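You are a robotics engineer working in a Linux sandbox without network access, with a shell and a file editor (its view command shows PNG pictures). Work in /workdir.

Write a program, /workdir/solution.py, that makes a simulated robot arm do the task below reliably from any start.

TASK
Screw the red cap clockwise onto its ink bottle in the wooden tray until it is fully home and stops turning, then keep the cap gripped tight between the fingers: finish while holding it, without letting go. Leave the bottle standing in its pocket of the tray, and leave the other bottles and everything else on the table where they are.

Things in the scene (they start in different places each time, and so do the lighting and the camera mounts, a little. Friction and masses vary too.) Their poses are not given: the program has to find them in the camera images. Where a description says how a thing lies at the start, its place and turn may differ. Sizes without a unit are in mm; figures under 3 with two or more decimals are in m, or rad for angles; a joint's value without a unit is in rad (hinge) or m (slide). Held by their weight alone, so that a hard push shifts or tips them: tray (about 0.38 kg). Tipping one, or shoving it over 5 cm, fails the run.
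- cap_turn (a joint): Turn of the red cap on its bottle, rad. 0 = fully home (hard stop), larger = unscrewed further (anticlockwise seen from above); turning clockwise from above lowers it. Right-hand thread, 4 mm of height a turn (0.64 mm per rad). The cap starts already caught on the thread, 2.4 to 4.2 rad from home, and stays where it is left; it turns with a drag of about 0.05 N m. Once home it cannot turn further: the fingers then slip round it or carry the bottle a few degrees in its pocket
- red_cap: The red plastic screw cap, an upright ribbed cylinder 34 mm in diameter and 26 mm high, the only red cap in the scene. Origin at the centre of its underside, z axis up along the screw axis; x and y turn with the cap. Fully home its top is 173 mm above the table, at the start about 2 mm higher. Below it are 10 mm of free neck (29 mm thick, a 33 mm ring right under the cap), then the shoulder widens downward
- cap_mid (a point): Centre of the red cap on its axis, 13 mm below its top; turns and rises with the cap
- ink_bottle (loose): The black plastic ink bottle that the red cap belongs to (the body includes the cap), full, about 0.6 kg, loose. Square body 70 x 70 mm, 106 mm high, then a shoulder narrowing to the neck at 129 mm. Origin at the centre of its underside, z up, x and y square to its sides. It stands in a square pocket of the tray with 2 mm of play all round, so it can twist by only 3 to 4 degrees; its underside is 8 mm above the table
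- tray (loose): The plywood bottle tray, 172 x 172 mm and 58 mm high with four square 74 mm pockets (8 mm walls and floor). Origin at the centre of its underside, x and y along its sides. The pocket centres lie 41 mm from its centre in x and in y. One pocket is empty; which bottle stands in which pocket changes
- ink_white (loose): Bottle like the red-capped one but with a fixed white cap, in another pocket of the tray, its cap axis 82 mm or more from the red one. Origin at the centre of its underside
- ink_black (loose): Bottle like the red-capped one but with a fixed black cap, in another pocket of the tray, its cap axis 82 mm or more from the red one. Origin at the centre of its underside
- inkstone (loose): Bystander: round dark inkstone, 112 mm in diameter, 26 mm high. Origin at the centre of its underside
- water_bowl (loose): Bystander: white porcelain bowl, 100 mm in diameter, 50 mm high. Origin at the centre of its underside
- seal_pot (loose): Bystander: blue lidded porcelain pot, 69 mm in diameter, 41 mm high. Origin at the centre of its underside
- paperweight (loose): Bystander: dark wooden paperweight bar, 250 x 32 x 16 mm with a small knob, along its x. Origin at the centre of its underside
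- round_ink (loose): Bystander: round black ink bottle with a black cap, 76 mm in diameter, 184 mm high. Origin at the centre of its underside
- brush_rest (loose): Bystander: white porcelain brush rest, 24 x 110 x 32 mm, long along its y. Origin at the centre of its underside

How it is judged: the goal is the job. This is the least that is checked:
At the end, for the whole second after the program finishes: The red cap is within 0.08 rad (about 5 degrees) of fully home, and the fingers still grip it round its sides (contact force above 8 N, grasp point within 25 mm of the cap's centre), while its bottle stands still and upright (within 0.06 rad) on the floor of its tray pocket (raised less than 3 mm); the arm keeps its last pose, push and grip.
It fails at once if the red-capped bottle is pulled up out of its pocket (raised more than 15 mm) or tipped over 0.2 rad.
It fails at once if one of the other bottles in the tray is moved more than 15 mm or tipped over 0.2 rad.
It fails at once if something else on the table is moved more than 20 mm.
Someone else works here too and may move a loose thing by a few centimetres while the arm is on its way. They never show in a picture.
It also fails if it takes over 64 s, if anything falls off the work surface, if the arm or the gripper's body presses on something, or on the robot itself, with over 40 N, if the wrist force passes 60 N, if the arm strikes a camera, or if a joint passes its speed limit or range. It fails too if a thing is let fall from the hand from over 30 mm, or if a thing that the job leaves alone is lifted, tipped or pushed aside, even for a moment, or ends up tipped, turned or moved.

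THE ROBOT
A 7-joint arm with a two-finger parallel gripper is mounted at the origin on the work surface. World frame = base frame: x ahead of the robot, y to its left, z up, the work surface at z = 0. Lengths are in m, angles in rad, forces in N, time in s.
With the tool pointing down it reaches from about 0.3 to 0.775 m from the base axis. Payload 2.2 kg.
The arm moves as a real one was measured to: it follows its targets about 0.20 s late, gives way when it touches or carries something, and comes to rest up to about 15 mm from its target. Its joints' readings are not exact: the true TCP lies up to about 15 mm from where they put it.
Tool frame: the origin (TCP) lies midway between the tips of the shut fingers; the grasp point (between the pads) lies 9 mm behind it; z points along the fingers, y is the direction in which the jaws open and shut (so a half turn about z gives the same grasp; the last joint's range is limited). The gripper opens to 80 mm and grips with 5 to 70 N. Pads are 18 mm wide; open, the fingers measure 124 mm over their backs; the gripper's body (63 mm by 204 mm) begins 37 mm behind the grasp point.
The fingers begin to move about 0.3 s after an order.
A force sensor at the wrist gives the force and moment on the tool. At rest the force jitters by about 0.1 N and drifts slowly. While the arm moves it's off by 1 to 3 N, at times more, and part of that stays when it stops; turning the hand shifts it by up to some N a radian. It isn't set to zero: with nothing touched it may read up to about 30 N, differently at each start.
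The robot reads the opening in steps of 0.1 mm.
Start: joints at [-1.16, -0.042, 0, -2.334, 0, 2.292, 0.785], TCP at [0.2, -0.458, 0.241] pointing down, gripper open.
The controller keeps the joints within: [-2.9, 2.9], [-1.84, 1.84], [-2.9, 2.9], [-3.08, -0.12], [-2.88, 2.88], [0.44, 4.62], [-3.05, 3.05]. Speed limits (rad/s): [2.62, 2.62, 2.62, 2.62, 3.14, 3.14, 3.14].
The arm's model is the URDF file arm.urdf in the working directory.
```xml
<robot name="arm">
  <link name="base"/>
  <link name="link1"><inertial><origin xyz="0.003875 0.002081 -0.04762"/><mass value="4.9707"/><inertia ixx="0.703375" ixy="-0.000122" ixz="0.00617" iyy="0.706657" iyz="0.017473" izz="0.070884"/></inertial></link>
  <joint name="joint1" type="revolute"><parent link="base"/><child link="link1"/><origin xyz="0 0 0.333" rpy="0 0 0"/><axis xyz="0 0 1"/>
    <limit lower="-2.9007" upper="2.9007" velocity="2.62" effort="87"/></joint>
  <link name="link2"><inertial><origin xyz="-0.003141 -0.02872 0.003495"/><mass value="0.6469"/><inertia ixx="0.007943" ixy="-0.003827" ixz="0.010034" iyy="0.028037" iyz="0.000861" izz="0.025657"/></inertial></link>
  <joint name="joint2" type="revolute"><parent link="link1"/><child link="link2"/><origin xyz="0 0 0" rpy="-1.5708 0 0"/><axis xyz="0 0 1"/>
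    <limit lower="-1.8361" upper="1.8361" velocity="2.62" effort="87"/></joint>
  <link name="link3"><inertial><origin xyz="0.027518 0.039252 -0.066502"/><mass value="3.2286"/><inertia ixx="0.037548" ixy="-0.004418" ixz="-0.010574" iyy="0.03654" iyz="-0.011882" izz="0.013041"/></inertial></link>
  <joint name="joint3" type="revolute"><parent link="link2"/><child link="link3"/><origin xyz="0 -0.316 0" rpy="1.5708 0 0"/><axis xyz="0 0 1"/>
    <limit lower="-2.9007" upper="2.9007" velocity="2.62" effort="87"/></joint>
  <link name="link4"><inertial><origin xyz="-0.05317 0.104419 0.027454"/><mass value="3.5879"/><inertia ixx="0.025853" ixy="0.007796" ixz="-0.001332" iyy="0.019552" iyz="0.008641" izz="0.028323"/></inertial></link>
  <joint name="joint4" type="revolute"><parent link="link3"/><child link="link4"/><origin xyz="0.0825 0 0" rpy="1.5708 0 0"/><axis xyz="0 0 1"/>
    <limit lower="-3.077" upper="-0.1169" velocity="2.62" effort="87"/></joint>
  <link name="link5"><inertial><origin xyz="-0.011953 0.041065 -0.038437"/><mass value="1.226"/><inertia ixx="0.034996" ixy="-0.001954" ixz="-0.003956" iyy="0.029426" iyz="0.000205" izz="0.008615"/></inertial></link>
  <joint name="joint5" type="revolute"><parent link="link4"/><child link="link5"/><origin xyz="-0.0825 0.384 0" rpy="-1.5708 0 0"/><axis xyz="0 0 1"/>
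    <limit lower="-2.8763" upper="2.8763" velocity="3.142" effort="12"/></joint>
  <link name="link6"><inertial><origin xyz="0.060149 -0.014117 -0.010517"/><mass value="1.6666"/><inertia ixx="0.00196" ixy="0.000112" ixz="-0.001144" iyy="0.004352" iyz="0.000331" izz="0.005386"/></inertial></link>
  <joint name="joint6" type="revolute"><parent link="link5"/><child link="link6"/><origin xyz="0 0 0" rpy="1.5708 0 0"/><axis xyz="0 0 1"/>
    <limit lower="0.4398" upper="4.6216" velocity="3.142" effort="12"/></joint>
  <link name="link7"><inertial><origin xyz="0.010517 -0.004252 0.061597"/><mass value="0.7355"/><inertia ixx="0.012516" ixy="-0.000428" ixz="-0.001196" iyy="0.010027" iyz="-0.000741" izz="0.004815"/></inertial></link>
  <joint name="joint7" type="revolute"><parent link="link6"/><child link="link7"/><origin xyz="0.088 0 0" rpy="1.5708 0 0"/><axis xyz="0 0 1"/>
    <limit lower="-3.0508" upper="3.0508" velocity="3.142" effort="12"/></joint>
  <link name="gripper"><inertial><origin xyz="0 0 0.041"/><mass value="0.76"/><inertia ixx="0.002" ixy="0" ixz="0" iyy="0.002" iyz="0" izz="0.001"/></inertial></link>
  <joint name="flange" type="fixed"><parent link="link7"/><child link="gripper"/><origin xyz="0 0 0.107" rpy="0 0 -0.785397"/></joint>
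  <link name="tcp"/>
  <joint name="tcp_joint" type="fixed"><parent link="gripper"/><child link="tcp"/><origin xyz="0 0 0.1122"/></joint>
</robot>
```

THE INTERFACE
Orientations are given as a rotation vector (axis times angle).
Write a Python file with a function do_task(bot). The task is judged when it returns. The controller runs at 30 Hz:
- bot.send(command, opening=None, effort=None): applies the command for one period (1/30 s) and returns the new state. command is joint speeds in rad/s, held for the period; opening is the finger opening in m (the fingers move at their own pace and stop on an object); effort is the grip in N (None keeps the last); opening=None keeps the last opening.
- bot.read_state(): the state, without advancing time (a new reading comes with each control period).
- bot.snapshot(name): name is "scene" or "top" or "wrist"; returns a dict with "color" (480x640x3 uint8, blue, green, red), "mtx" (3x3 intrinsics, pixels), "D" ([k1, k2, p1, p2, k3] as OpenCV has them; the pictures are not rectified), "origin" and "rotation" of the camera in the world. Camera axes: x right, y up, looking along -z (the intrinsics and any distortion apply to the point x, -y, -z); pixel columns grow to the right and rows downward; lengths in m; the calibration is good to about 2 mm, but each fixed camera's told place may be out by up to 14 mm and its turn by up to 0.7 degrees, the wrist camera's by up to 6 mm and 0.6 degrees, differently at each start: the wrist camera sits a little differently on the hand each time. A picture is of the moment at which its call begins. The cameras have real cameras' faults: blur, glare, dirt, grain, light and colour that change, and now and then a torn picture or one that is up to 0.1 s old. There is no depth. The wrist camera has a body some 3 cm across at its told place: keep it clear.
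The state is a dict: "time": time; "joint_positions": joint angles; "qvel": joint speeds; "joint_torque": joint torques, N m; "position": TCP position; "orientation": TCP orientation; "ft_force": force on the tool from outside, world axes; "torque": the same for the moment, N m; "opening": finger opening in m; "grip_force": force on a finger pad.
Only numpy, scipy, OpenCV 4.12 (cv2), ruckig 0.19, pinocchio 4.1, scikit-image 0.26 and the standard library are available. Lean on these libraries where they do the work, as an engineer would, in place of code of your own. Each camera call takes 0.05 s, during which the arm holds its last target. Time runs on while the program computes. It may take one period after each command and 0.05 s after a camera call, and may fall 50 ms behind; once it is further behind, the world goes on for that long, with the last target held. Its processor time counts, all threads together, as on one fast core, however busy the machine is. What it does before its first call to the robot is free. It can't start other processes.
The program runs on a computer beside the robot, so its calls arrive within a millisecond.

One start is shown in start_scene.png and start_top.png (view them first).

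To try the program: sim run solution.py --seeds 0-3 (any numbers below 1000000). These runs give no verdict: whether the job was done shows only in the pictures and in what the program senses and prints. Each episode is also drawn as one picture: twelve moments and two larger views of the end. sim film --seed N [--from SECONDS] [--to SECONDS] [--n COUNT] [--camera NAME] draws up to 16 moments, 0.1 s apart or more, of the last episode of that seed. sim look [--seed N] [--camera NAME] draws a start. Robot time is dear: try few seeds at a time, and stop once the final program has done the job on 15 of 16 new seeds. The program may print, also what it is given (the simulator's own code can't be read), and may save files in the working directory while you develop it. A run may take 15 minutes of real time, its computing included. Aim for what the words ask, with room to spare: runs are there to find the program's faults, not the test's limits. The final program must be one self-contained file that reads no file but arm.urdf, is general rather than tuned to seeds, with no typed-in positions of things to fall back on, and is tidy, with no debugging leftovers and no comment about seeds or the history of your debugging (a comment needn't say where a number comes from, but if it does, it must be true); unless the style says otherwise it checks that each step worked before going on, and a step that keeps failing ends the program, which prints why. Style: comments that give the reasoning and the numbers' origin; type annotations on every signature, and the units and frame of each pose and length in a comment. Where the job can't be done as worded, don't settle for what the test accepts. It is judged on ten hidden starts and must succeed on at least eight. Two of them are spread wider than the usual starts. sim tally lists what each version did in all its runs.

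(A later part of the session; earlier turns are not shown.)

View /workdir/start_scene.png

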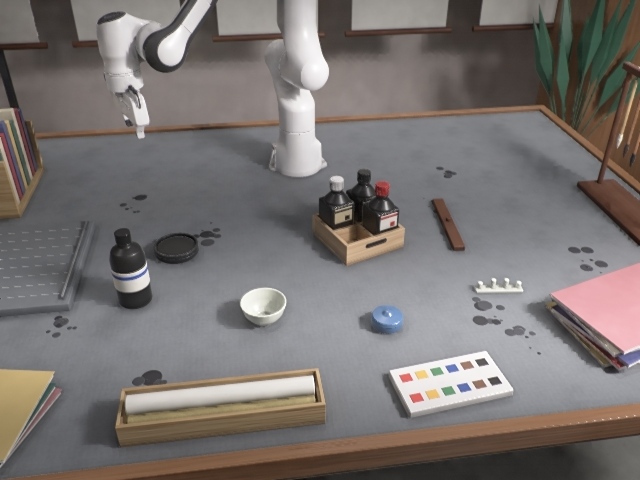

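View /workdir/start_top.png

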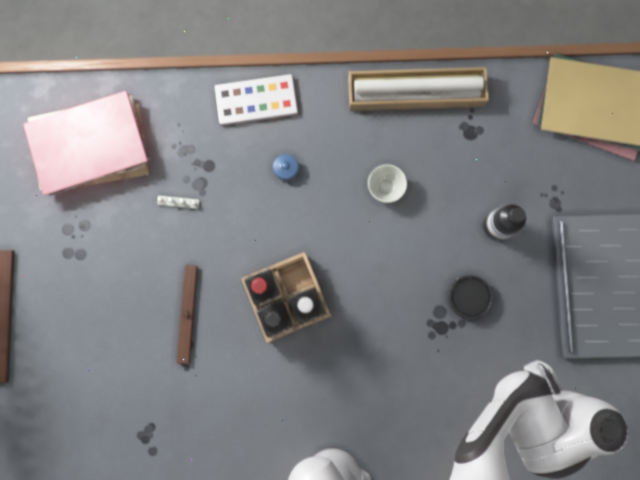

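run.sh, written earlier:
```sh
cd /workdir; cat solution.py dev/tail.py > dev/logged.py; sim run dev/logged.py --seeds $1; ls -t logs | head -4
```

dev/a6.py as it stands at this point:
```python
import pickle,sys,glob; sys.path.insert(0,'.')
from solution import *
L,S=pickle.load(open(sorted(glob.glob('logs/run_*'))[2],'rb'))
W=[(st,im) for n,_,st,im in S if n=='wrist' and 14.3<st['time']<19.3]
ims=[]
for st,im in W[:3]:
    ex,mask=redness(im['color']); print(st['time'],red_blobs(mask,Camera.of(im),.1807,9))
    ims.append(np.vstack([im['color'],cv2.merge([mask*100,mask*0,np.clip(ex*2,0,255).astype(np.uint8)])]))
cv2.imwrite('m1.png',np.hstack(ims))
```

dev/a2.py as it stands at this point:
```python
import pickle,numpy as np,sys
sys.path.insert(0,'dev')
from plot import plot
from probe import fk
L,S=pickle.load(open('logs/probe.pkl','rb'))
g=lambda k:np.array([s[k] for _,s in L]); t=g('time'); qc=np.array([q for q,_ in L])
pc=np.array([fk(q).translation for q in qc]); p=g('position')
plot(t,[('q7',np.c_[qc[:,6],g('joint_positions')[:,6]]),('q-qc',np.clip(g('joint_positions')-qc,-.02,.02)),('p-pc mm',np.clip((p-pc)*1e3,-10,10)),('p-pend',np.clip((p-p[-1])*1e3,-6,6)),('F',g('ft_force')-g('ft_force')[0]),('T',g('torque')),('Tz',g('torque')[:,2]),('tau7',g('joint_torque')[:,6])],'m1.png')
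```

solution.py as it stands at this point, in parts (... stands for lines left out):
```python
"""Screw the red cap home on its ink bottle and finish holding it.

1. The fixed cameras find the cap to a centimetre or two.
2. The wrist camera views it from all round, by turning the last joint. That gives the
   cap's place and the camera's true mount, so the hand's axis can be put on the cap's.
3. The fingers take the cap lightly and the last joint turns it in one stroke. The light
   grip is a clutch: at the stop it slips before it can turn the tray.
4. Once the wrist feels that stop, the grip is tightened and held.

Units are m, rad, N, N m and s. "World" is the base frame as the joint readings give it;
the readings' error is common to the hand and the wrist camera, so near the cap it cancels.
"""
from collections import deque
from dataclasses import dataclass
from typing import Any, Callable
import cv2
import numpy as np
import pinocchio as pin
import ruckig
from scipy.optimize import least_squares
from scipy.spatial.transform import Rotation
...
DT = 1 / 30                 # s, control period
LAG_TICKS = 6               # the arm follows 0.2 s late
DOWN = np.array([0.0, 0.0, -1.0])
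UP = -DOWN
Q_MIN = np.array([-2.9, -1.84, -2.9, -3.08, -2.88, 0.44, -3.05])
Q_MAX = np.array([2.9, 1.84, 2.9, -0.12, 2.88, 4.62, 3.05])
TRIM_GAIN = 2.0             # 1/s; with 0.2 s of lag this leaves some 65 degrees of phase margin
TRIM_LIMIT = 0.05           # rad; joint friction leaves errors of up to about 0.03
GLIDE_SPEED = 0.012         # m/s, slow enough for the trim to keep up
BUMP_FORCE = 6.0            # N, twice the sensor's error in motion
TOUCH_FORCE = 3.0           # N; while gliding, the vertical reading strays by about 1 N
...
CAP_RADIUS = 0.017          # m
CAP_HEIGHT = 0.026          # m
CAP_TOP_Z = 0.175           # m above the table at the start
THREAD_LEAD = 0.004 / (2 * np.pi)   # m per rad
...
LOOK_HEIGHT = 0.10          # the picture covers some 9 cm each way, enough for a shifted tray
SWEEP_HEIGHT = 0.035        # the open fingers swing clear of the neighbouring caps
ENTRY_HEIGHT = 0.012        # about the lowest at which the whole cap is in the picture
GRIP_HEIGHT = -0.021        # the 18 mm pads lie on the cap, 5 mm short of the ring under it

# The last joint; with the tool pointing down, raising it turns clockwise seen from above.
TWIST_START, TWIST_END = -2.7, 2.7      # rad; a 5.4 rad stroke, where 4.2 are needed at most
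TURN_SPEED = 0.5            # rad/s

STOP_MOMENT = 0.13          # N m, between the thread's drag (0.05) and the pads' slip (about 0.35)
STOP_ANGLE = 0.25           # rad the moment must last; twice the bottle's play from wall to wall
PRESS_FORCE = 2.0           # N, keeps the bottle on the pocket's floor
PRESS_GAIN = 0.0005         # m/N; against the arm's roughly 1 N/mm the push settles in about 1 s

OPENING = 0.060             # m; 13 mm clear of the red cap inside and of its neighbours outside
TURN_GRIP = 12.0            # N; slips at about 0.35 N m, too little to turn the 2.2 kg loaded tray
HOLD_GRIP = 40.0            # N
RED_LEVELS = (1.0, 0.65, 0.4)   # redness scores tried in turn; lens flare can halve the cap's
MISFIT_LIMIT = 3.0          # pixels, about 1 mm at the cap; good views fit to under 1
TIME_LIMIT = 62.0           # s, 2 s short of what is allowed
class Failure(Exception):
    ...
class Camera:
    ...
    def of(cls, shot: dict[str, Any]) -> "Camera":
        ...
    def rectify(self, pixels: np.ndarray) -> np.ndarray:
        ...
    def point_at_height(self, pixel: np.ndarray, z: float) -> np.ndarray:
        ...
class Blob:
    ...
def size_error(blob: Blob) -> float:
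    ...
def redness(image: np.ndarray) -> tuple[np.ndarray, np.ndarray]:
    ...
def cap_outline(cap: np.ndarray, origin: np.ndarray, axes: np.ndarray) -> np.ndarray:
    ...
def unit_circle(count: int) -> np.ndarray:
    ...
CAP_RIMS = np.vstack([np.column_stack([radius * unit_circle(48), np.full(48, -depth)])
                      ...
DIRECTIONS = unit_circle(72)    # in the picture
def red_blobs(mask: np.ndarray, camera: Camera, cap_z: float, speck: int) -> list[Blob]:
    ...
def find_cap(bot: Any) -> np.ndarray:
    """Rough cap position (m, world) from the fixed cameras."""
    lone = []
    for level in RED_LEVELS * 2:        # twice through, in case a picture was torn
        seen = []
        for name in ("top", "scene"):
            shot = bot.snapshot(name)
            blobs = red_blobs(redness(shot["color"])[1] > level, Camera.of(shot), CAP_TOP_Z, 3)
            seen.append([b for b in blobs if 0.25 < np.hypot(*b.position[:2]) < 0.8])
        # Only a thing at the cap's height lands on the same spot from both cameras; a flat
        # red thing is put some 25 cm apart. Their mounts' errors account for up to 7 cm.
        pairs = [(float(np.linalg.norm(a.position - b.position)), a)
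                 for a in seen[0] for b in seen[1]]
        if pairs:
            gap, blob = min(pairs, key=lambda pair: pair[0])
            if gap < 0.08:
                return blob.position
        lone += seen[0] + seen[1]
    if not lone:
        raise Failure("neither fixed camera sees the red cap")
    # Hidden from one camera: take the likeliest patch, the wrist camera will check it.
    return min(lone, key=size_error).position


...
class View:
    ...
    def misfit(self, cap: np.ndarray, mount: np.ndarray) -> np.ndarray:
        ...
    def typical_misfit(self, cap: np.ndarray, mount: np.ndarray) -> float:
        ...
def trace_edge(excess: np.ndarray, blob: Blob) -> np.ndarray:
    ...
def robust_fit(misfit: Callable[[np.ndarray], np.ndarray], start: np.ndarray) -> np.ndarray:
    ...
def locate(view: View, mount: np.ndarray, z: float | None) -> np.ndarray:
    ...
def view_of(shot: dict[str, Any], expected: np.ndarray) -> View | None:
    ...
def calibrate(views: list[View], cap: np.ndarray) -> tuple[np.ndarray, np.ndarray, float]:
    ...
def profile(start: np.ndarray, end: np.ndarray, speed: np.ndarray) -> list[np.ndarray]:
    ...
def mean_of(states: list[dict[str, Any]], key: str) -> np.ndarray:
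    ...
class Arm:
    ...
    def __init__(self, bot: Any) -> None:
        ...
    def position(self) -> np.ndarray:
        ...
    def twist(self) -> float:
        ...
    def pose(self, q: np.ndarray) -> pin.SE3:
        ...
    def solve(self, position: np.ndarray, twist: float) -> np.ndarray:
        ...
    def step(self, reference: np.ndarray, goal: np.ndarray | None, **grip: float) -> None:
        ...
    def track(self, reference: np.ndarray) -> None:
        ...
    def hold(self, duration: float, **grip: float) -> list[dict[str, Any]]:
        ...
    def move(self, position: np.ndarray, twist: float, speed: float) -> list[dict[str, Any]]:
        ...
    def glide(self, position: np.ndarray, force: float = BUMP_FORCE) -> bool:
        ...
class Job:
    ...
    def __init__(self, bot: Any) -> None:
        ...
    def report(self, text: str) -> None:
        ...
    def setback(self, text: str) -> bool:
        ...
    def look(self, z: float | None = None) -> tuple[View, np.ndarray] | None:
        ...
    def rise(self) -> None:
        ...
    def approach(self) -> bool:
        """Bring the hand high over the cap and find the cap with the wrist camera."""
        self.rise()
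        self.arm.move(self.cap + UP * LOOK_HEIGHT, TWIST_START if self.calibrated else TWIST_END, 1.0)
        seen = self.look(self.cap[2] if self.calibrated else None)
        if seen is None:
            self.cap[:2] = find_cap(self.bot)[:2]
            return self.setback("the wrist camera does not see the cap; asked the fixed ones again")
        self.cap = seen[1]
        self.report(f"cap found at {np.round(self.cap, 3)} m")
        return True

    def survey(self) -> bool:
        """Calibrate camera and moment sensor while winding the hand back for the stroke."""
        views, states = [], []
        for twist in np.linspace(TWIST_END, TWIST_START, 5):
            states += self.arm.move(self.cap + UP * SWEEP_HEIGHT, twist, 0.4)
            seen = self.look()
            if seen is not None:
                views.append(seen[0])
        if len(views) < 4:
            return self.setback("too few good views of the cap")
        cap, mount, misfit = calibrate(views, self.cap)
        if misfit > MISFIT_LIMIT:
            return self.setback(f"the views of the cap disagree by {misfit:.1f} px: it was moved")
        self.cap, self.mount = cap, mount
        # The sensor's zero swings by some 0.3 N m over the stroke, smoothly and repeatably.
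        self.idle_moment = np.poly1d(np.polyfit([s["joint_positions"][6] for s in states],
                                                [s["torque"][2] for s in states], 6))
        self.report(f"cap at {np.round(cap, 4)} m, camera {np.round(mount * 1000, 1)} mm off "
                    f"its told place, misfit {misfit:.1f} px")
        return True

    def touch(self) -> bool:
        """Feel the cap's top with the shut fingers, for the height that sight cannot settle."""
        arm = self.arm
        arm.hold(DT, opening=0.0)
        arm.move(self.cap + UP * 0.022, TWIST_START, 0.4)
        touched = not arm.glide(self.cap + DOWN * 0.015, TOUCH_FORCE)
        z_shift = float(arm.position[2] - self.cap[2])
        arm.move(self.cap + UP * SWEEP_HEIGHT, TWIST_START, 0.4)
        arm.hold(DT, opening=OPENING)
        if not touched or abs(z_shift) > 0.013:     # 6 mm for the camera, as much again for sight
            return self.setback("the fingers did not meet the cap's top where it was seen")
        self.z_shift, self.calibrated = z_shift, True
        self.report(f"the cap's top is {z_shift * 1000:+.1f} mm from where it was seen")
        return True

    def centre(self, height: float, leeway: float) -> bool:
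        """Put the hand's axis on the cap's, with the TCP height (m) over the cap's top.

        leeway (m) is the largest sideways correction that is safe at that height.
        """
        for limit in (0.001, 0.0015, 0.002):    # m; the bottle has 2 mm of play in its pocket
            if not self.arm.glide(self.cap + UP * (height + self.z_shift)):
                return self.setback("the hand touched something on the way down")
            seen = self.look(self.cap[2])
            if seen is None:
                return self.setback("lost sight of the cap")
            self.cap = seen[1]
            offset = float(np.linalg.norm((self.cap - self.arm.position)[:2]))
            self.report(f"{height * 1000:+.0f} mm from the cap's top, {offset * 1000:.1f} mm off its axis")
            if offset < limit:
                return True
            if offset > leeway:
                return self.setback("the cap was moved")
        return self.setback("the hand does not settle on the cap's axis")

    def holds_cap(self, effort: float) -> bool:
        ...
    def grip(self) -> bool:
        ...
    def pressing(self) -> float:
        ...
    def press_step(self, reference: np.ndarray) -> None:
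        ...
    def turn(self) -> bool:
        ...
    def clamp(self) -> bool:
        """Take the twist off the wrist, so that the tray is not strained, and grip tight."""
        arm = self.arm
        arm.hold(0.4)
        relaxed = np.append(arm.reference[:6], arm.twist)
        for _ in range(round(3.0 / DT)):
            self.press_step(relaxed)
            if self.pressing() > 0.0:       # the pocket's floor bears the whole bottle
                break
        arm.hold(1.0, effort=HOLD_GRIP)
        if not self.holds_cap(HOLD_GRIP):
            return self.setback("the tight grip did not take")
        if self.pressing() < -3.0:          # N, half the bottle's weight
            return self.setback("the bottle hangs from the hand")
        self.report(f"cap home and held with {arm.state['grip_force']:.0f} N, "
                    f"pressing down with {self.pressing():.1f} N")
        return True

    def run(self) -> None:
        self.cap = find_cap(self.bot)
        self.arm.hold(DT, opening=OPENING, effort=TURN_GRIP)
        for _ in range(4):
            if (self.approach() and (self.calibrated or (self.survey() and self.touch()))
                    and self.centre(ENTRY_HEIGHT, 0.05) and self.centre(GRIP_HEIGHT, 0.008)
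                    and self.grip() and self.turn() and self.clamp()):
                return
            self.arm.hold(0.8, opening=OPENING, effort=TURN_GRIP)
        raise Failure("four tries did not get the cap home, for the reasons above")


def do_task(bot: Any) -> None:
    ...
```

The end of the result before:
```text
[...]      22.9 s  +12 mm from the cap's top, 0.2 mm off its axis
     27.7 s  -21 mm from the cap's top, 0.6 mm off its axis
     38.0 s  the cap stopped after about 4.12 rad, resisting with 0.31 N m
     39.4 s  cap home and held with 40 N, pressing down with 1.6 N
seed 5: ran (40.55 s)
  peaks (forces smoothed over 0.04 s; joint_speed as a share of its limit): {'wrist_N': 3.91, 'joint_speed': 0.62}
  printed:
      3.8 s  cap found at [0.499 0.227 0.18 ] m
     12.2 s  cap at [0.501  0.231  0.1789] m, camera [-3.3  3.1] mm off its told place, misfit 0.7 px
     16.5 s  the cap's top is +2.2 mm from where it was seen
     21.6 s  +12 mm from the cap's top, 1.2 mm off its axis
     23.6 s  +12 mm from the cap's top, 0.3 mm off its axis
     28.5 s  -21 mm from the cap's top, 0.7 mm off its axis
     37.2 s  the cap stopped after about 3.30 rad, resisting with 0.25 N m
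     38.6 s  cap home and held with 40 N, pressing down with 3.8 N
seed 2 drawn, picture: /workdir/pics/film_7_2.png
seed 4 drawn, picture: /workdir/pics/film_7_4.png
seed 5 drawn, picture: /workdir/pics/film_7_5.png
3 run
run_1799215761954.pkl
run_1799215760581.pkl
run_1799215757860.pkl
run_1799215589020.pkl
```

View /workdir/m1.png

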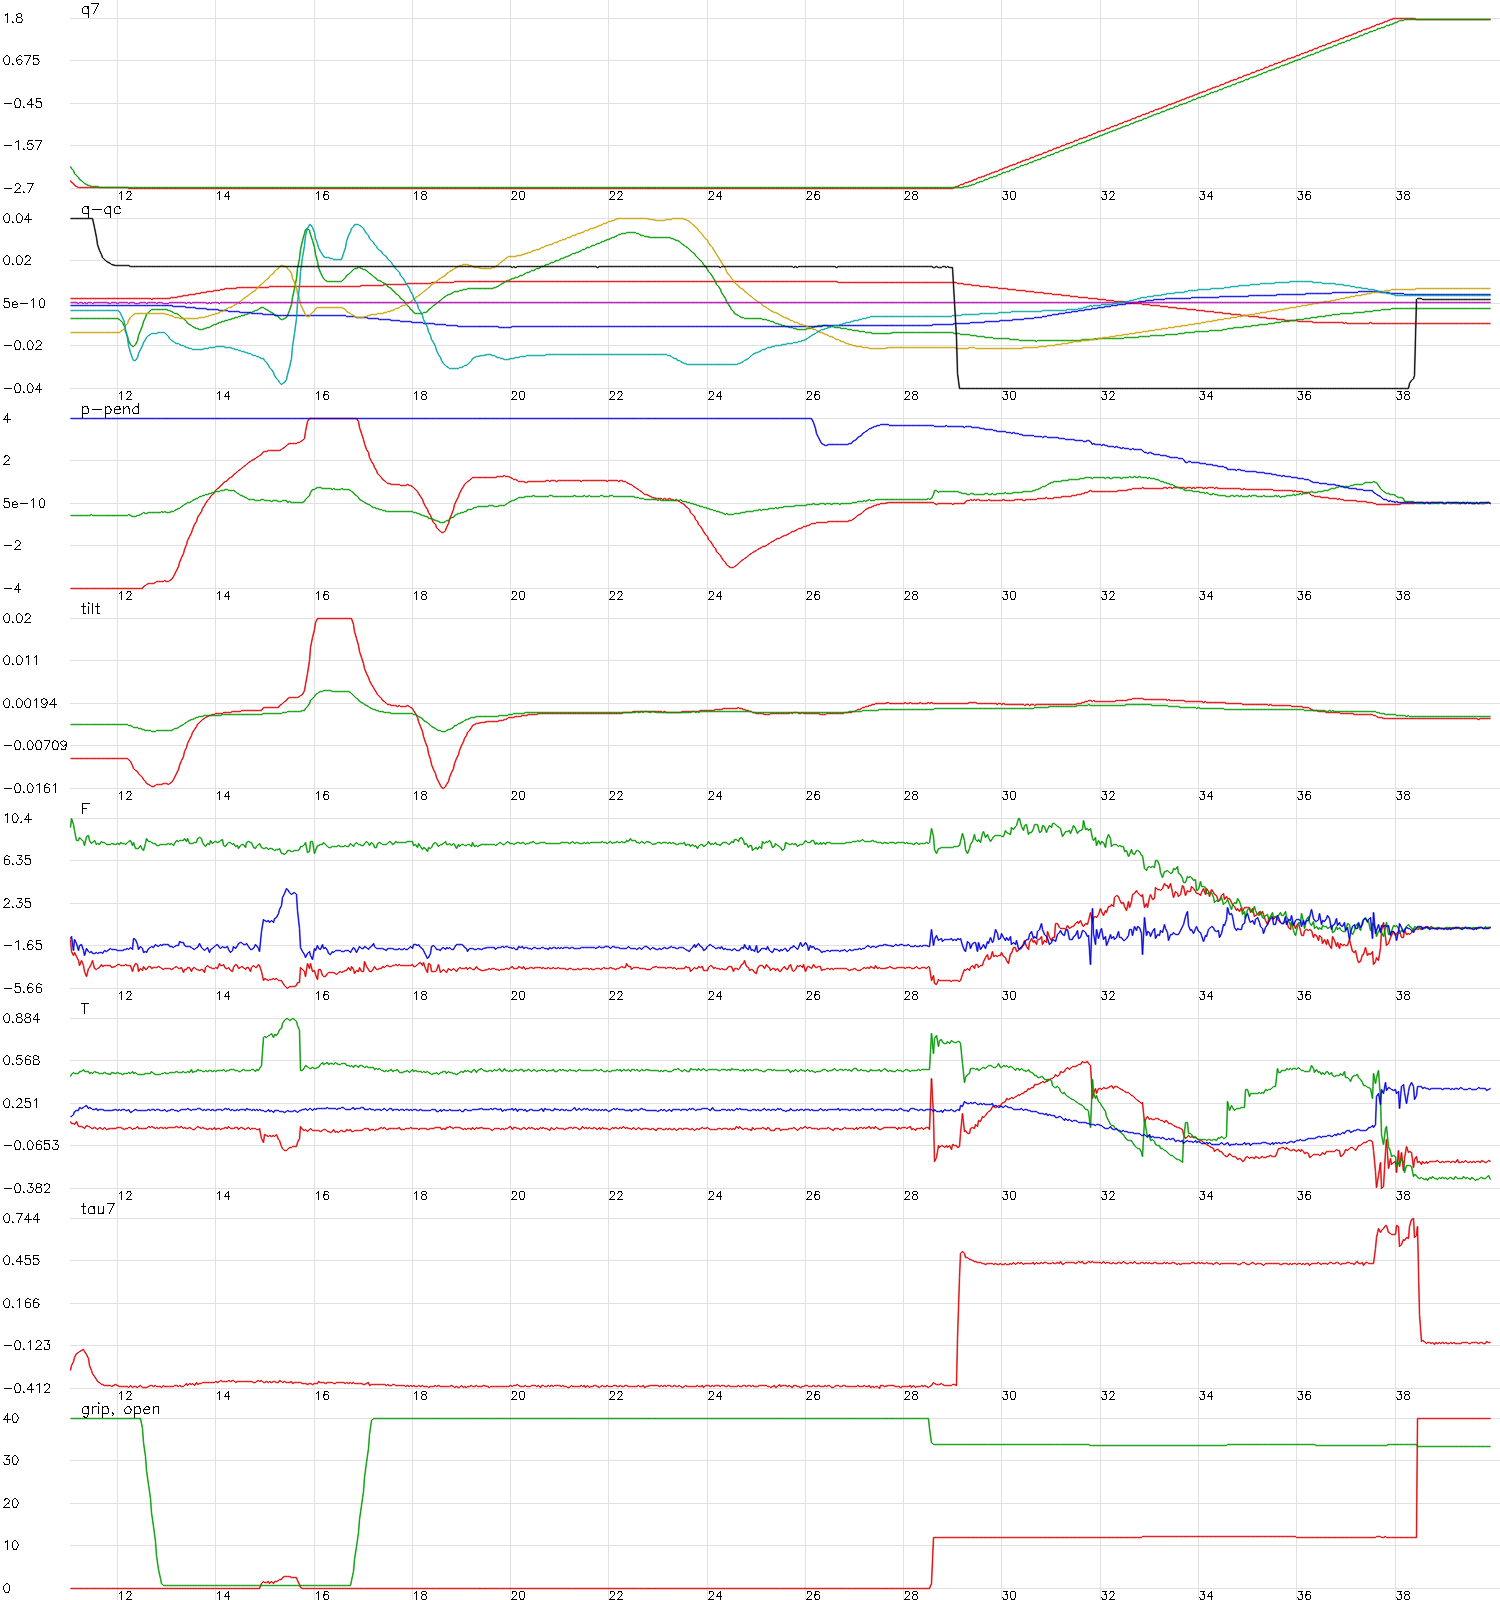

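```bash
cd /workdir; cat > dev/ev.py <<'E'
import pickle,sys,glob; sys.path.insert(0,'.')
from solution import *
np.set_printoptions(precision=2,suppress=True,linewidth=170)
tiles=[]
for f in sorted(glob.glob('logs/run_*'))[-int(sys.argv[1]):]:
    L,S=pickle.load(open(f,'rb')); g=lambda k:np.array([s[k] for _,s in L])
    t=g('time'); q=g('joint_positions')[:,6]; gf=g('grip_force'); T=g('torque')[:,2]; op=g('opening')
    free=(gf<.1)&(t>3.5); P=np.poly1d(np.polyfit(q[free],T[free],6)); m=T-P(q)
    on=np.where((gf>8)&(gf<30)&(op>.03))[0]
    if not len(on): print(f,'no grip'); continue
    i0,i1=on[0],on[-1]; tau=g('joint_torque')[:,6]; base=np.median(tau[i0+40:i0+100]); h=i0+40+np.argmax(tau[i0+40:]>base+.08)
    qs=np.array([np.quantile(m[i-15:i],.2) for i in range(i0+15,i1)])
    Fz=g('ft_force')[:,2]-g('ft_force')[i0-25:i0-15,2].mean(); p=g('position')
    print(f[-9:-4],'xy',p[-1,:2],'turn %.2f over %.2f | drag %.3f freeQmax %.3f stopQ %.3f peak %.2f endM %.2f | Fz min(.3s) %.1f end %.1f | dp'%(q[h]-q[i0],q[-1]-q[h],np.median(m[i0+30:h]),qs[:h-i0-15].max(),qs.max(),m[i0:].max(),m[-5:].mean(),np.convolve(Fz[i0:],np.ones(9)/9,'valid').min(),Fz[-9:].mean()),(p[-1]-p[i0-3])*1e3,'last.5s',np.abs(p[-1]-p[-15]).max().round(5),'open %.1f'%(op[-1]*1e3))
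    sc=[im for n,_,_,im in S if n=='scene']; cam=Camera.of(sc[0]); c=(np.r_[p[-1,:2],.1]-cam.origin)@cam.axes; u,v=(c[:2]/c[2]*cam.mtx[0,0]+cam.mtx[:2,2]).astype(int)
    cr=lambda im:cv2.resize(im['color'][v-75:v+75,u-80:u+80],(320,300),interpolation=cv2.INTER_CUBIC)
    a,b=cr(sc[0]),cr(sc[-1]); ga,gb=[cv2.cvtColor(x,6) for x in(a,b)]
    w=[im for n,_,_,im in S if n=='wrist'][-1]['color']
    row=np.hstack([b,cv2.merge([ga,ga,gb]),cv2.resize(w,(400,300))]); cv2.putText(row,'%.2f %.2f'%tuple(p[-1,:2]),(4,16),0,.5,(0,255,255)); tiles.append(row)
if len(tiles)%2: tiles.append(tiles[0]*0)
cv2.imwrite('m1.png',np.vstack([np.hstack(tiles[i:i+2]) for i in range(0,len(tiles),2)]))
E
python3 dev/ev.py 3
for s in $(seq 100 129); do for c in top scene; do sim look --seed $s --camera $c; done; done > dev/looks.txt; tail -1 dev/looks.txt
cat > dev/t2.py <<'E'
import pickle,sys,glob; sys.path.insert(0,'.')
from solution import *
np.set_printoptions(precision=2,suppress=True,linewidth=170)
L,S=pickle.load(open('logs/probe.pkl','rb')); P={n:im for n,t,_,im in S if t=='start'}
F=[l.split()[-1] for l in open('dev/looks.txt')]; tiles=[]
for a,b in zip(F[::2],F[1::2]):
    im={'top':cv2.imread(a),'scene':cv2.imread(b)}
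    class B:
        n=0
        def snapshot(s,n): s.n+=1; return dict(P[n],color=im[n])
    bb=B(); c=find_cap(bb)
    print(c,bb.n,[[round(x.size,2) for x in red_blobs(redness(im[n])[1]>1,Camera.of(P[n]),.175,3)] for n in im])
    cam=Camera.of(P['top']); x=(c-cam.origin)@cam.axes; o=im['top'].copy(); cv2.circle(o,tuple((x[:2]/x[2]*cam.mtx[0,0]+cam.mtx[:2,2]).astype(int)),20,(0,255,0),2); tiles.append(cv2.resize(o,(320,240)))
cv2.imwrite('m2.png',np.vstack([np.hstack(tiles[i:i+6]) for i in range(0,30,6)]))
E
python3 dev/t2.py
```

View /workdir/m1.png

View /workdir/m2.png

```text
57860 xy [ 0.49 -0.16] turn 3.71 over 0.27 | drag 0.056 freeQmax 0.060 stopQ 0.320 peak 0.43 endM 0.40 | Fz min(.3s) 0.4 end 1.7 | dp [ 0.54  0.15 -3.03] last.5s 2e-05 open 33.3
60581 xy [0.5  0.23] turn 3.38 over 0.25 | drag 0.031 freeQmax 0.046 stopQ 0.275 peak 0.45 endM 0.38 | Fz min(.3s) -0.2 end 3.7 | dp [-0.76  0.3  -2.91] last.5s 1e-05 open 33.3
61954 xy [0.66 0.15] turn 4.16 over 0.29 | drag 0.060 freeQmax 0.063 stopQ 0.288 peak 0.38 endM 0.30 | Fz min(.3s) -0.1 end 1.6 | dp [-0.03 -0.19 -3.65] last.5s 2e-05 open 33.3
picture: /workdir/pics/look_73.png
[0.63 0.11 0.17] 2 [[0.98, 1.19, 0.45], [0.84]]
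[ 0.58 -0.07  0.17] 2 [[1.16], [0.8]]
[0.52 0.13 0.17] 2 [[1.05], [0.8]]
[ 0.41 -0.15  0.17] 2 [[1.31], [0.81]]
[0.61 0.01 0.17] 2 [[1.26], [0.97]]
[0.56 0.14 0.17] 2 [[1.2], [0.8]]
[ 0.5  -0.13  0.17] 2 [[1.19], [1.0]]
[0.45 0.06 0.17] 2 [[1.26], [0.7]]
[ 0.6  -0.    0.17] 2 [[1.22], [0.91]]
[0.64 0.11 0.17] 2 [[1.16], [0.84]]
[0.69 0.1  0.17] 2 [[1.17], [0.79]]
[ 0.41 -0.2   0.17] 2 [[1.25], [0.79]]
[0.56 0.17 0.17] 2 [[1.13], [0.95]]
[ 0.46 -0.27  0.17] 2 [[1.22], [0.77]]
[ 0.56 -0.    0.17] 2 [[1.17], [0.8]]
[0.63 0.06 0.17] 2 [[0.98], [0.74]]
[0.56 0.11 0.17] 2 [[1.02], [0.87]]
[ 0.55 -0.11  0.17] 2 [[1.21], [0.8]]
[0.55 0.22 0.17] 2 [[1.06], [0.87]]
[0.46 0.14 0.17] 2 [[1.3], [0.71]]
[ 0.56 -0.12  0.17] 2 [[1.13], [0.84]]
[0.4  0.03 0.17] 2 [[1.3], [0.76]]
[ 0.59 -0.15  0.17] 2 [[1.19], [0.78]]
[ 0.54 -0.07  0.17] 4 [[], [0.69]]
[0.54 0.01 0.17] 2 [[1.2], [0.8]]
[ 0.6  -0.    0.17] 2 [[0.66], [0.81]]
[0.53 0.23 0.17] 2 [[1.13], [0.8]]
[0.61 0.   0.17] 12 [[1.1], [0.79]]
[0.56 0.1  0.17] 4 [[1.25], []]
[ 0.48 -0.14  0.17] 2 [[1.12], [0.76]]
```

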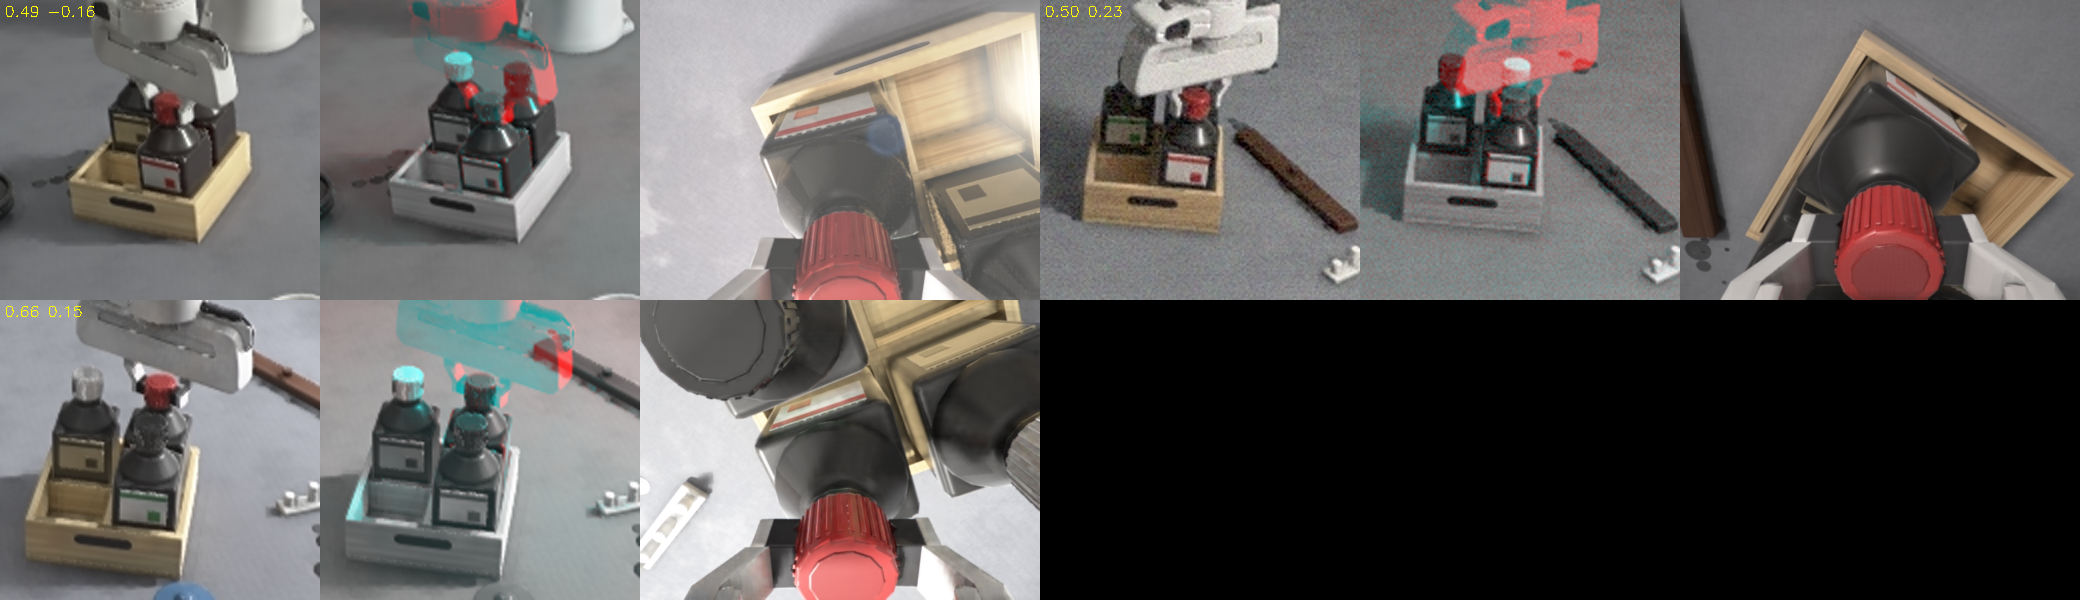

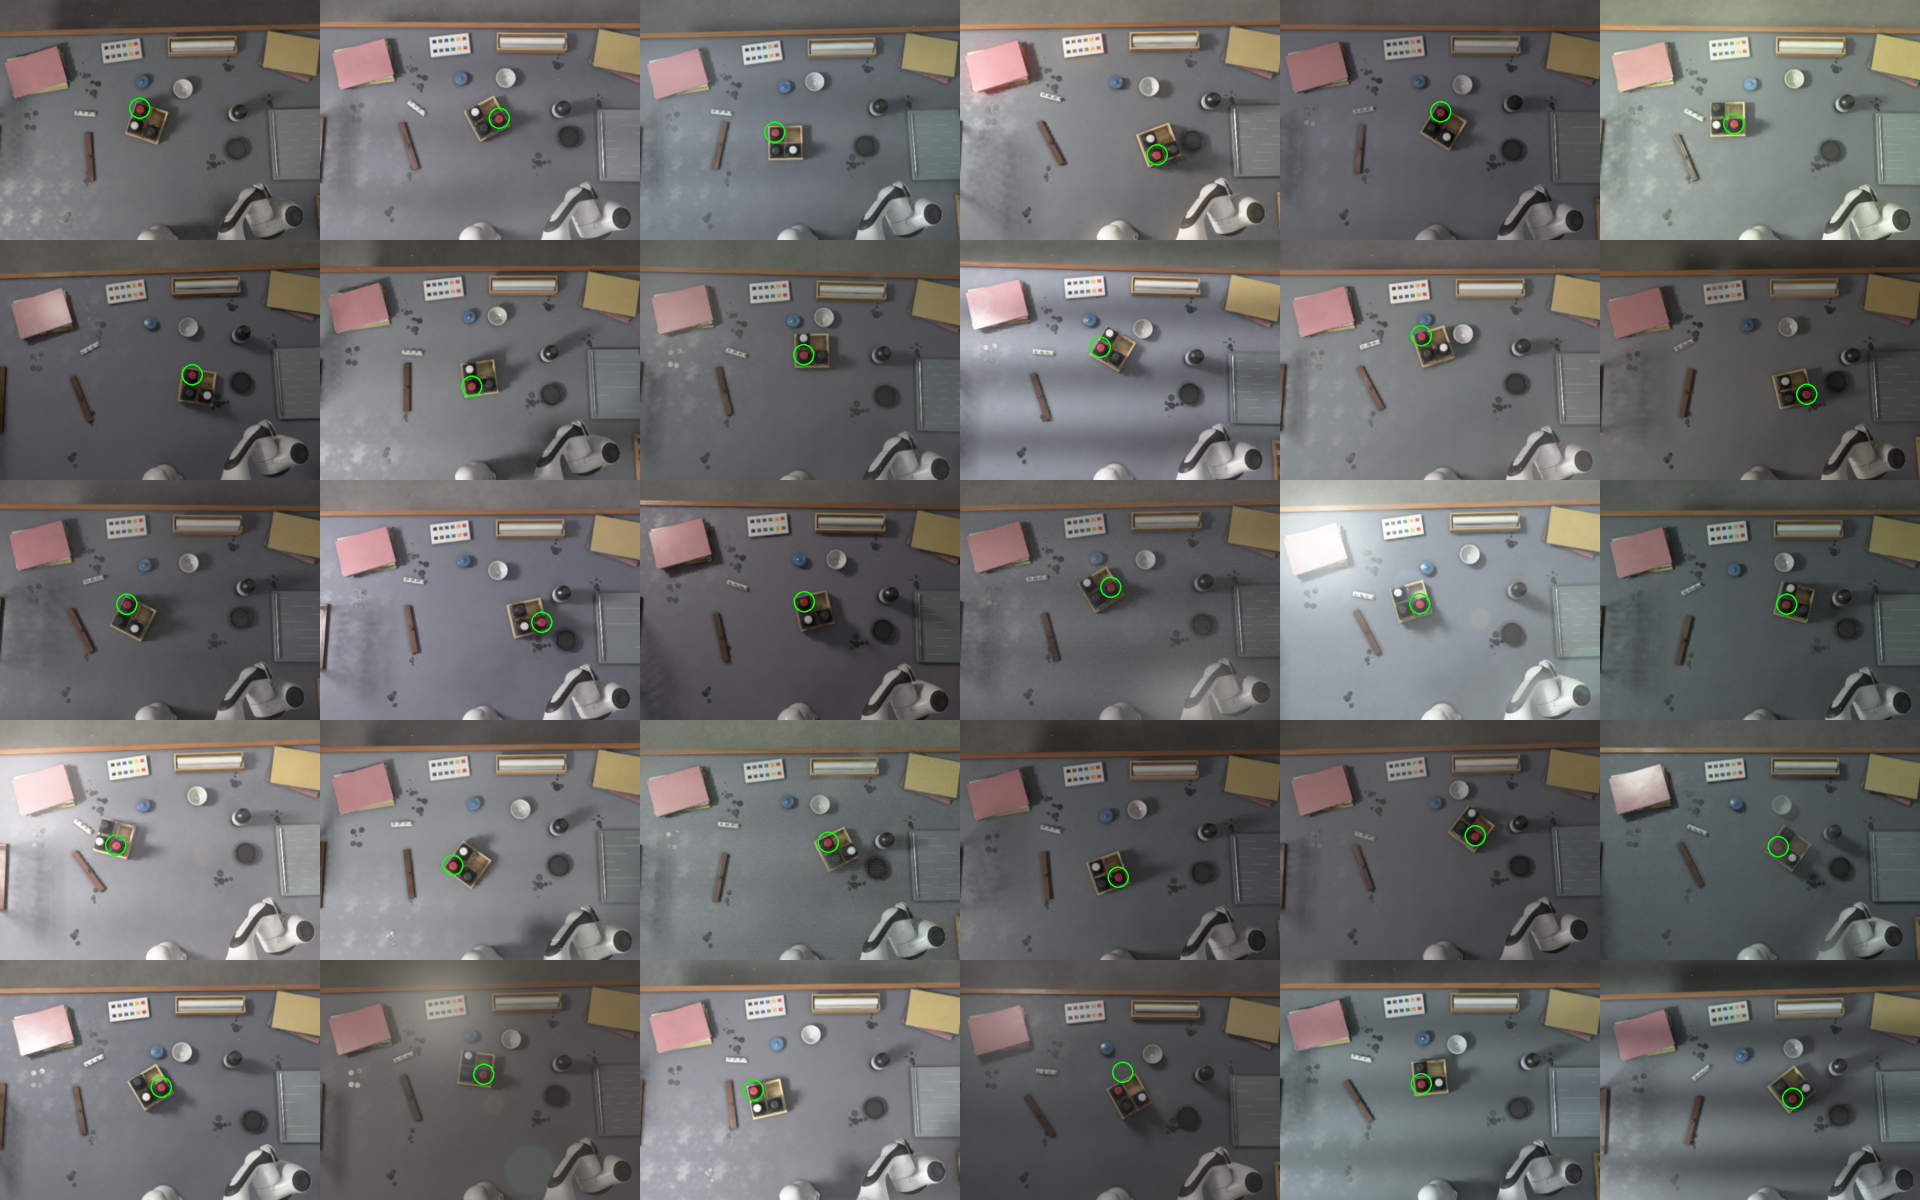

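```bash
cd /workdir; cat > dev/ed6.py <<'E'
s=open('solution.py').read()
def rep(a,b):
    global s
    assert a in s,a
    s=s.replace(a,b)
rep("""cap's place and the camera's true mount, so the hand's axis can be put on the cap's.
""","""cap's place and the camera's true mount, so the hand's axis can be put on the cap's.
   A light touch on the cap's top gives its height.
""")
rep("is put some 25 cm apart. Their mounts' errors account for up to 7 cm.","is put some 25 cm apart. Their mounts' errors account for up to 10 cm.")
rep("gap < 0.08","gap < 0.10")
rep('''            if seen is not None:
                views.append(seen[0])
        if len(views) < 4:''','''            if seen is None:
                continue
            view, cap = seen
            # The mount's error shifts it by 16 mm at most; more, and someone has moved the tray.
            if np.linalg.norm((cap - self.cap)[:2]) > 0.018:
                self.report(f"the cap has moved to {np.round(cap, 3)} m")
                self.cap, views = cap, []
            views.append(view)
        if len(views) < 3:      # three span nearly half a turn''')
rep("arm.move(self.cap + UP * SWEEP_HEIGHT, TWIST_START, 0.4)","arm.move(arm.position + UP * 0.025, TWIST_START, 0.4)")
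rep("def centre(self, height: float, leeway: float)","def centre(self, height: float, tolerance: float, leeway: float)")
rep('''        """Put the hand's axis on the cap's, with the TCP height (m) over the cap's top.
''','''        """Put the hand's axis within tolerance (m) of the cap's, the TCP height (m) over its top.
''')
rep("        for limit in (0.001, 0.0015, 0.002):    # m; the bottle has 2 mm of play in its pocket\n","        for slack in (1.0, 1.5, 2.0):       # sticking joints may not manage the first tolerance\n")
rep("offset < limit","offset < slack * tolerance")
rep('''                    and self.centre(ENTRY_HEIGHT, 0.05) and self.centre(GRIP_HEIGHT, 0.008)
''','''                    and self.centre(ENTRY_HEIGHT, tolerance=0.003, leeway=0.05)
                    # Half the play that the bottle has in its pocket.
                    and self.centre(GRIP_HEIGHT, tolerance=0.001, leeway=0.008)
''')
a=s.index("        for _ in range(round(3.0 / DT)):"); b=s.index('        self.report(f"cap home')
s=s[:a]+'''        arm.step(relaxed, None, effort=HOLD_GRIP)
        arm.hold(1.0)
        if not self.holds_cap(HOLD_GRIP):
            return self.setback("the tight grip did not take")
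        for _ in range(6):
            if self.pressing() > 0.0:       # the pocket's floor bears the whole bottle
                break
            for _ in range(round(0.5 / DT)):
                self.press_step(relaxed)
            arm.hold(0.3)
        else:
            return self.setback("the bottle hangs from the hand")
'''+s[b:]
rep("# rad the moment must last; twice the bottle's play from wall to wall","# rad the moment must last; the bottle can twist 0.14 at most in its pocket")
rep("TURN_SPEED = 0.5 ","TURN_SPEED = 0.6 ")
open('solution.py','w').write(s)
E
python3 dev/ed6.py; bash dev/run.sh 110,113,120,123,125,10; python3 dev/ev.py 6
```

View /workdir/m1.png

```text
seed 110: ran (35.75 s)
  peaks (forces smoothed over 0.04 s; joint_speed as a share of its limit): {'wrist_N': 4.46, 'joint_speed': 0.62}
  printed:
      3.5 s  cap found at [0.707 0.103 0.187] m
     11.9 s  cap at [0.707  0.0997 0.1874] m, camera [-1.7 -3.5] mm off its told place, misfit 0.7 px
     17.0 s  the cap's top is -4.6 mm from where it was seen
     20.5 s  +12 mm from the cap's top, 1.3 mm off its axis
     24.2 s  -21 mm from the cap's top, 1.0 mm off its axis
     32.4 s  the cap stopped after about 3.70 rad, resisting with 0.29 N m
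     33.8 s  cap home and held with 40 N, pressing down with 1.9 N
seed 113: ran (34.95 s)
  peaks (forces smoothed over 0.04 s; joint_speed as a share of its limit): {'wrist_N': 3.49, 'joint_speed': 0.64}
  printed:
      3.1 s  cap found at [ 0.478 -0.28   0.182] m
     11.5 s  cap at [ 0.483  -0.2777  0.1826] m, camera [-2.2  4.7] mm off its told place, misfit 0.8 px
     16.1 s  the cap's top is -1.1 mm from where it was seen
     19.4 s  +12 mm from the cap's top, 0.8 mm off its axis
     23.2 s  -21 mm from the cap's top, 0.6 mm off its axis
     31.6 s  the cap stopped after about 3.87 rad, resisting with 0.27 N m
     33.0 s  cap home and held with 40 N, pressing down with 2.4 N
seed 120: ran (32.75 s)
  peaks (forces smoothed over 0.04 s; joint_speed as a share of its limit): {'wrist_N': 8.73, 'joint_speed': 0.64}
  printed:
      3.1 s  cap found at [ 0.574 -0.147  0.18 ] m
     11.5 s  cap at [ 0.5727 -0.144   0.1794] m, camera [ 1.2 -0. ] mm off its told place, misfit 1.2 px
     16.0 s  the cap's top is +1.5 mm from where it was seen
     19.4 s  +12 mm from the cap's top, 0.7 mm off its axis
     23.1 s  -21 mm from the cap's top, 1.0 mm off its axis
     29.4 s  the cap stopped after about 2.56 rad, resisting with 0.30 N m
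     30.8 s  cap home and held with 40 N, pressing down with 6.4 N
seed 123: ran (35.38 s)
  peaks (forces smoothed over 0.04 s; joint_speed as a share of its limit): {'wrist_N': 3.41, 'joint_speed': 0.62}
  printed:
      3.3 s  cap found at [ 0.549 -0.097  0.187] m
     11.6 s  cap at [ 0.5483 -0.0973  0.1858] m, camera [-0.9 -0.6] mm off its told place, misfit 0.9 px
     16.5 s  the cap's top is -4.4 mm from where it was seen
     19.9 s  +12 mm from the cap's top, 1.4 mm off its axis
     23.6 s  -21 mm from the cap's top, 0.9 mm off its axis
     32.0 s  the cap stopped after about 3.86 rad, resisting with 0.32 N m
     33.4 s  cap home and held with 40 N, pressing down with 1.6 N
seed 125: ran (33.92 s)
  peaks (forces smoothed over 0.04 s; joint_speed as a share of its limit): {'wrist_N': 8.97, 'joint_speed': 0.62}
  printed:
      3.3 s  cap found at [ 0.593 -0.012  0.185] m
     11.6 s  cap at [ 0.5958 -0.012   0.1828] m, camera [-3.8 -0.2] mm off its told place, misfit 0.8 px
     16.3 s  the cap's top is -1.9 mm from where it was seen
     20.8 s  +12 mm from the cap's top, 0.6 mm off its axis
     24.6 s  -21 mm from the cap's top, 0.9 mm off its axis
     30.5 s  the cap stopped after about 2.42 rad, resisting with 0.31 N m
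     32.0 s  cap home and held with 40 N, pressing down with 7.0 N
seed 10: ran (33.18 s)
  peaks (forces smoothed over 0.04 s; joint_speed as a share of its limit): {'wrist_N': 8.0, 'joint_speed': 0.64}
  printed:
      3.1 s  cap found at [ 0.669 -0.185  0.181] m
     11.4 s  cap at [ 0.6634 -0.1864  0.1796] m, camera [ 2.1 -4.8] mm off its told place, misfit 0.9 px
     16.1 s  the cap's top is +2.2 mm from where it was seen
     19.7 s  +12 mm from the cap's top, 1.0 mm off its axis
     23.4 s  -21 mm from the cap's top, 0.9 mm off its axis
     29.8 s  the cap stopped after about 2.66 rad, resisting with 0.31 N m
     31.2 s  cap home and held with 40 N, pressing down with 6.8 N
seed 10 drawn, picture: /workdir/pics/film_13_10.png
seed 110 drawn, picture: /workdir/pics/film_13_110.png
seed 113 drawn, picture: /workdir/pics/film_13_113.png
seed 120 drawn, picture: /workdir/pics/film_13_120.png
seed 123 drawn, picture: /workdir/pics/film_13_123.png
seed 125 drawn, picture: /workdir/pics/film_13_125.png
6 run
run_1799215988553.pkl
run_1799215984260.pkl
run_1799215955892.pkl
run_1799215954676.pkl
51089 xy [ 0.57 -0.14] turn 2.62 over 0.29 | drag 0.060 freeQmax 0.069 stopQ 0.291 peak 0.36 endM 0.34 | Fz min(.3s) -0.3 end 6.4 | dp [-1.1   0.23 -2.14] last.5s 2e-05 open 33.3
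54410 xy [ 0.48 -0.28] turn 3.93 over 0.29 | drag 0.058 freeQmax 0.063 stopQ 0.217 peak 0.36 endM 0.34 | Fz min(.3s) -0.2 end 2.4 | dp [-0.54  0.48 -3.3 ] last.5s 1e-05 open 33.3
54676 xy [0.71 0.1 ] turn 3.78 over 0.26 | drag 0.061 freeQmax 0.064 stopQ 0.263 peak 0.41 endM 0.37 | Fz min(.3s) -0.0 end 1.9 | dp [-0.31  0.72 -3.46] last.5s 1e-05 open 33.3
55892 xy [ 0.55 -0.1 ] turn 3.94 over 0.27 | drag 0.059 freeQmax 0.063 stopQ 0.271 peak 0.42 endM 0.41 | Fz min(.3s) -0.4 end 1.6 | dp [-0.12  0.99 -3.45] last.5s 2e-05 open 33.3
84260 xy [ 0.59 -0.01] turn 2.49 over 0.28 | drag 0.059 freeQmax 0.065 stopQ 0.277 peak 0.42 endM 0.38 | Fz min(.3s) 0.3 end 7.0 | dp [-1.85 -1.48 -1.75] last.5s 1e-05 open 33.3
88553 xy [ 0.66 -0.19] turn 2.74 over 0.27 | drag 0.052 freeQmax 0.055 stopQ 0.280 peak 0.43 endM 0.38 | Fz min(.3s) -0.3 end 6.7 | dp [-0.8   0.44 -2.7 ] last.5s 1e-05 open 33.3
```

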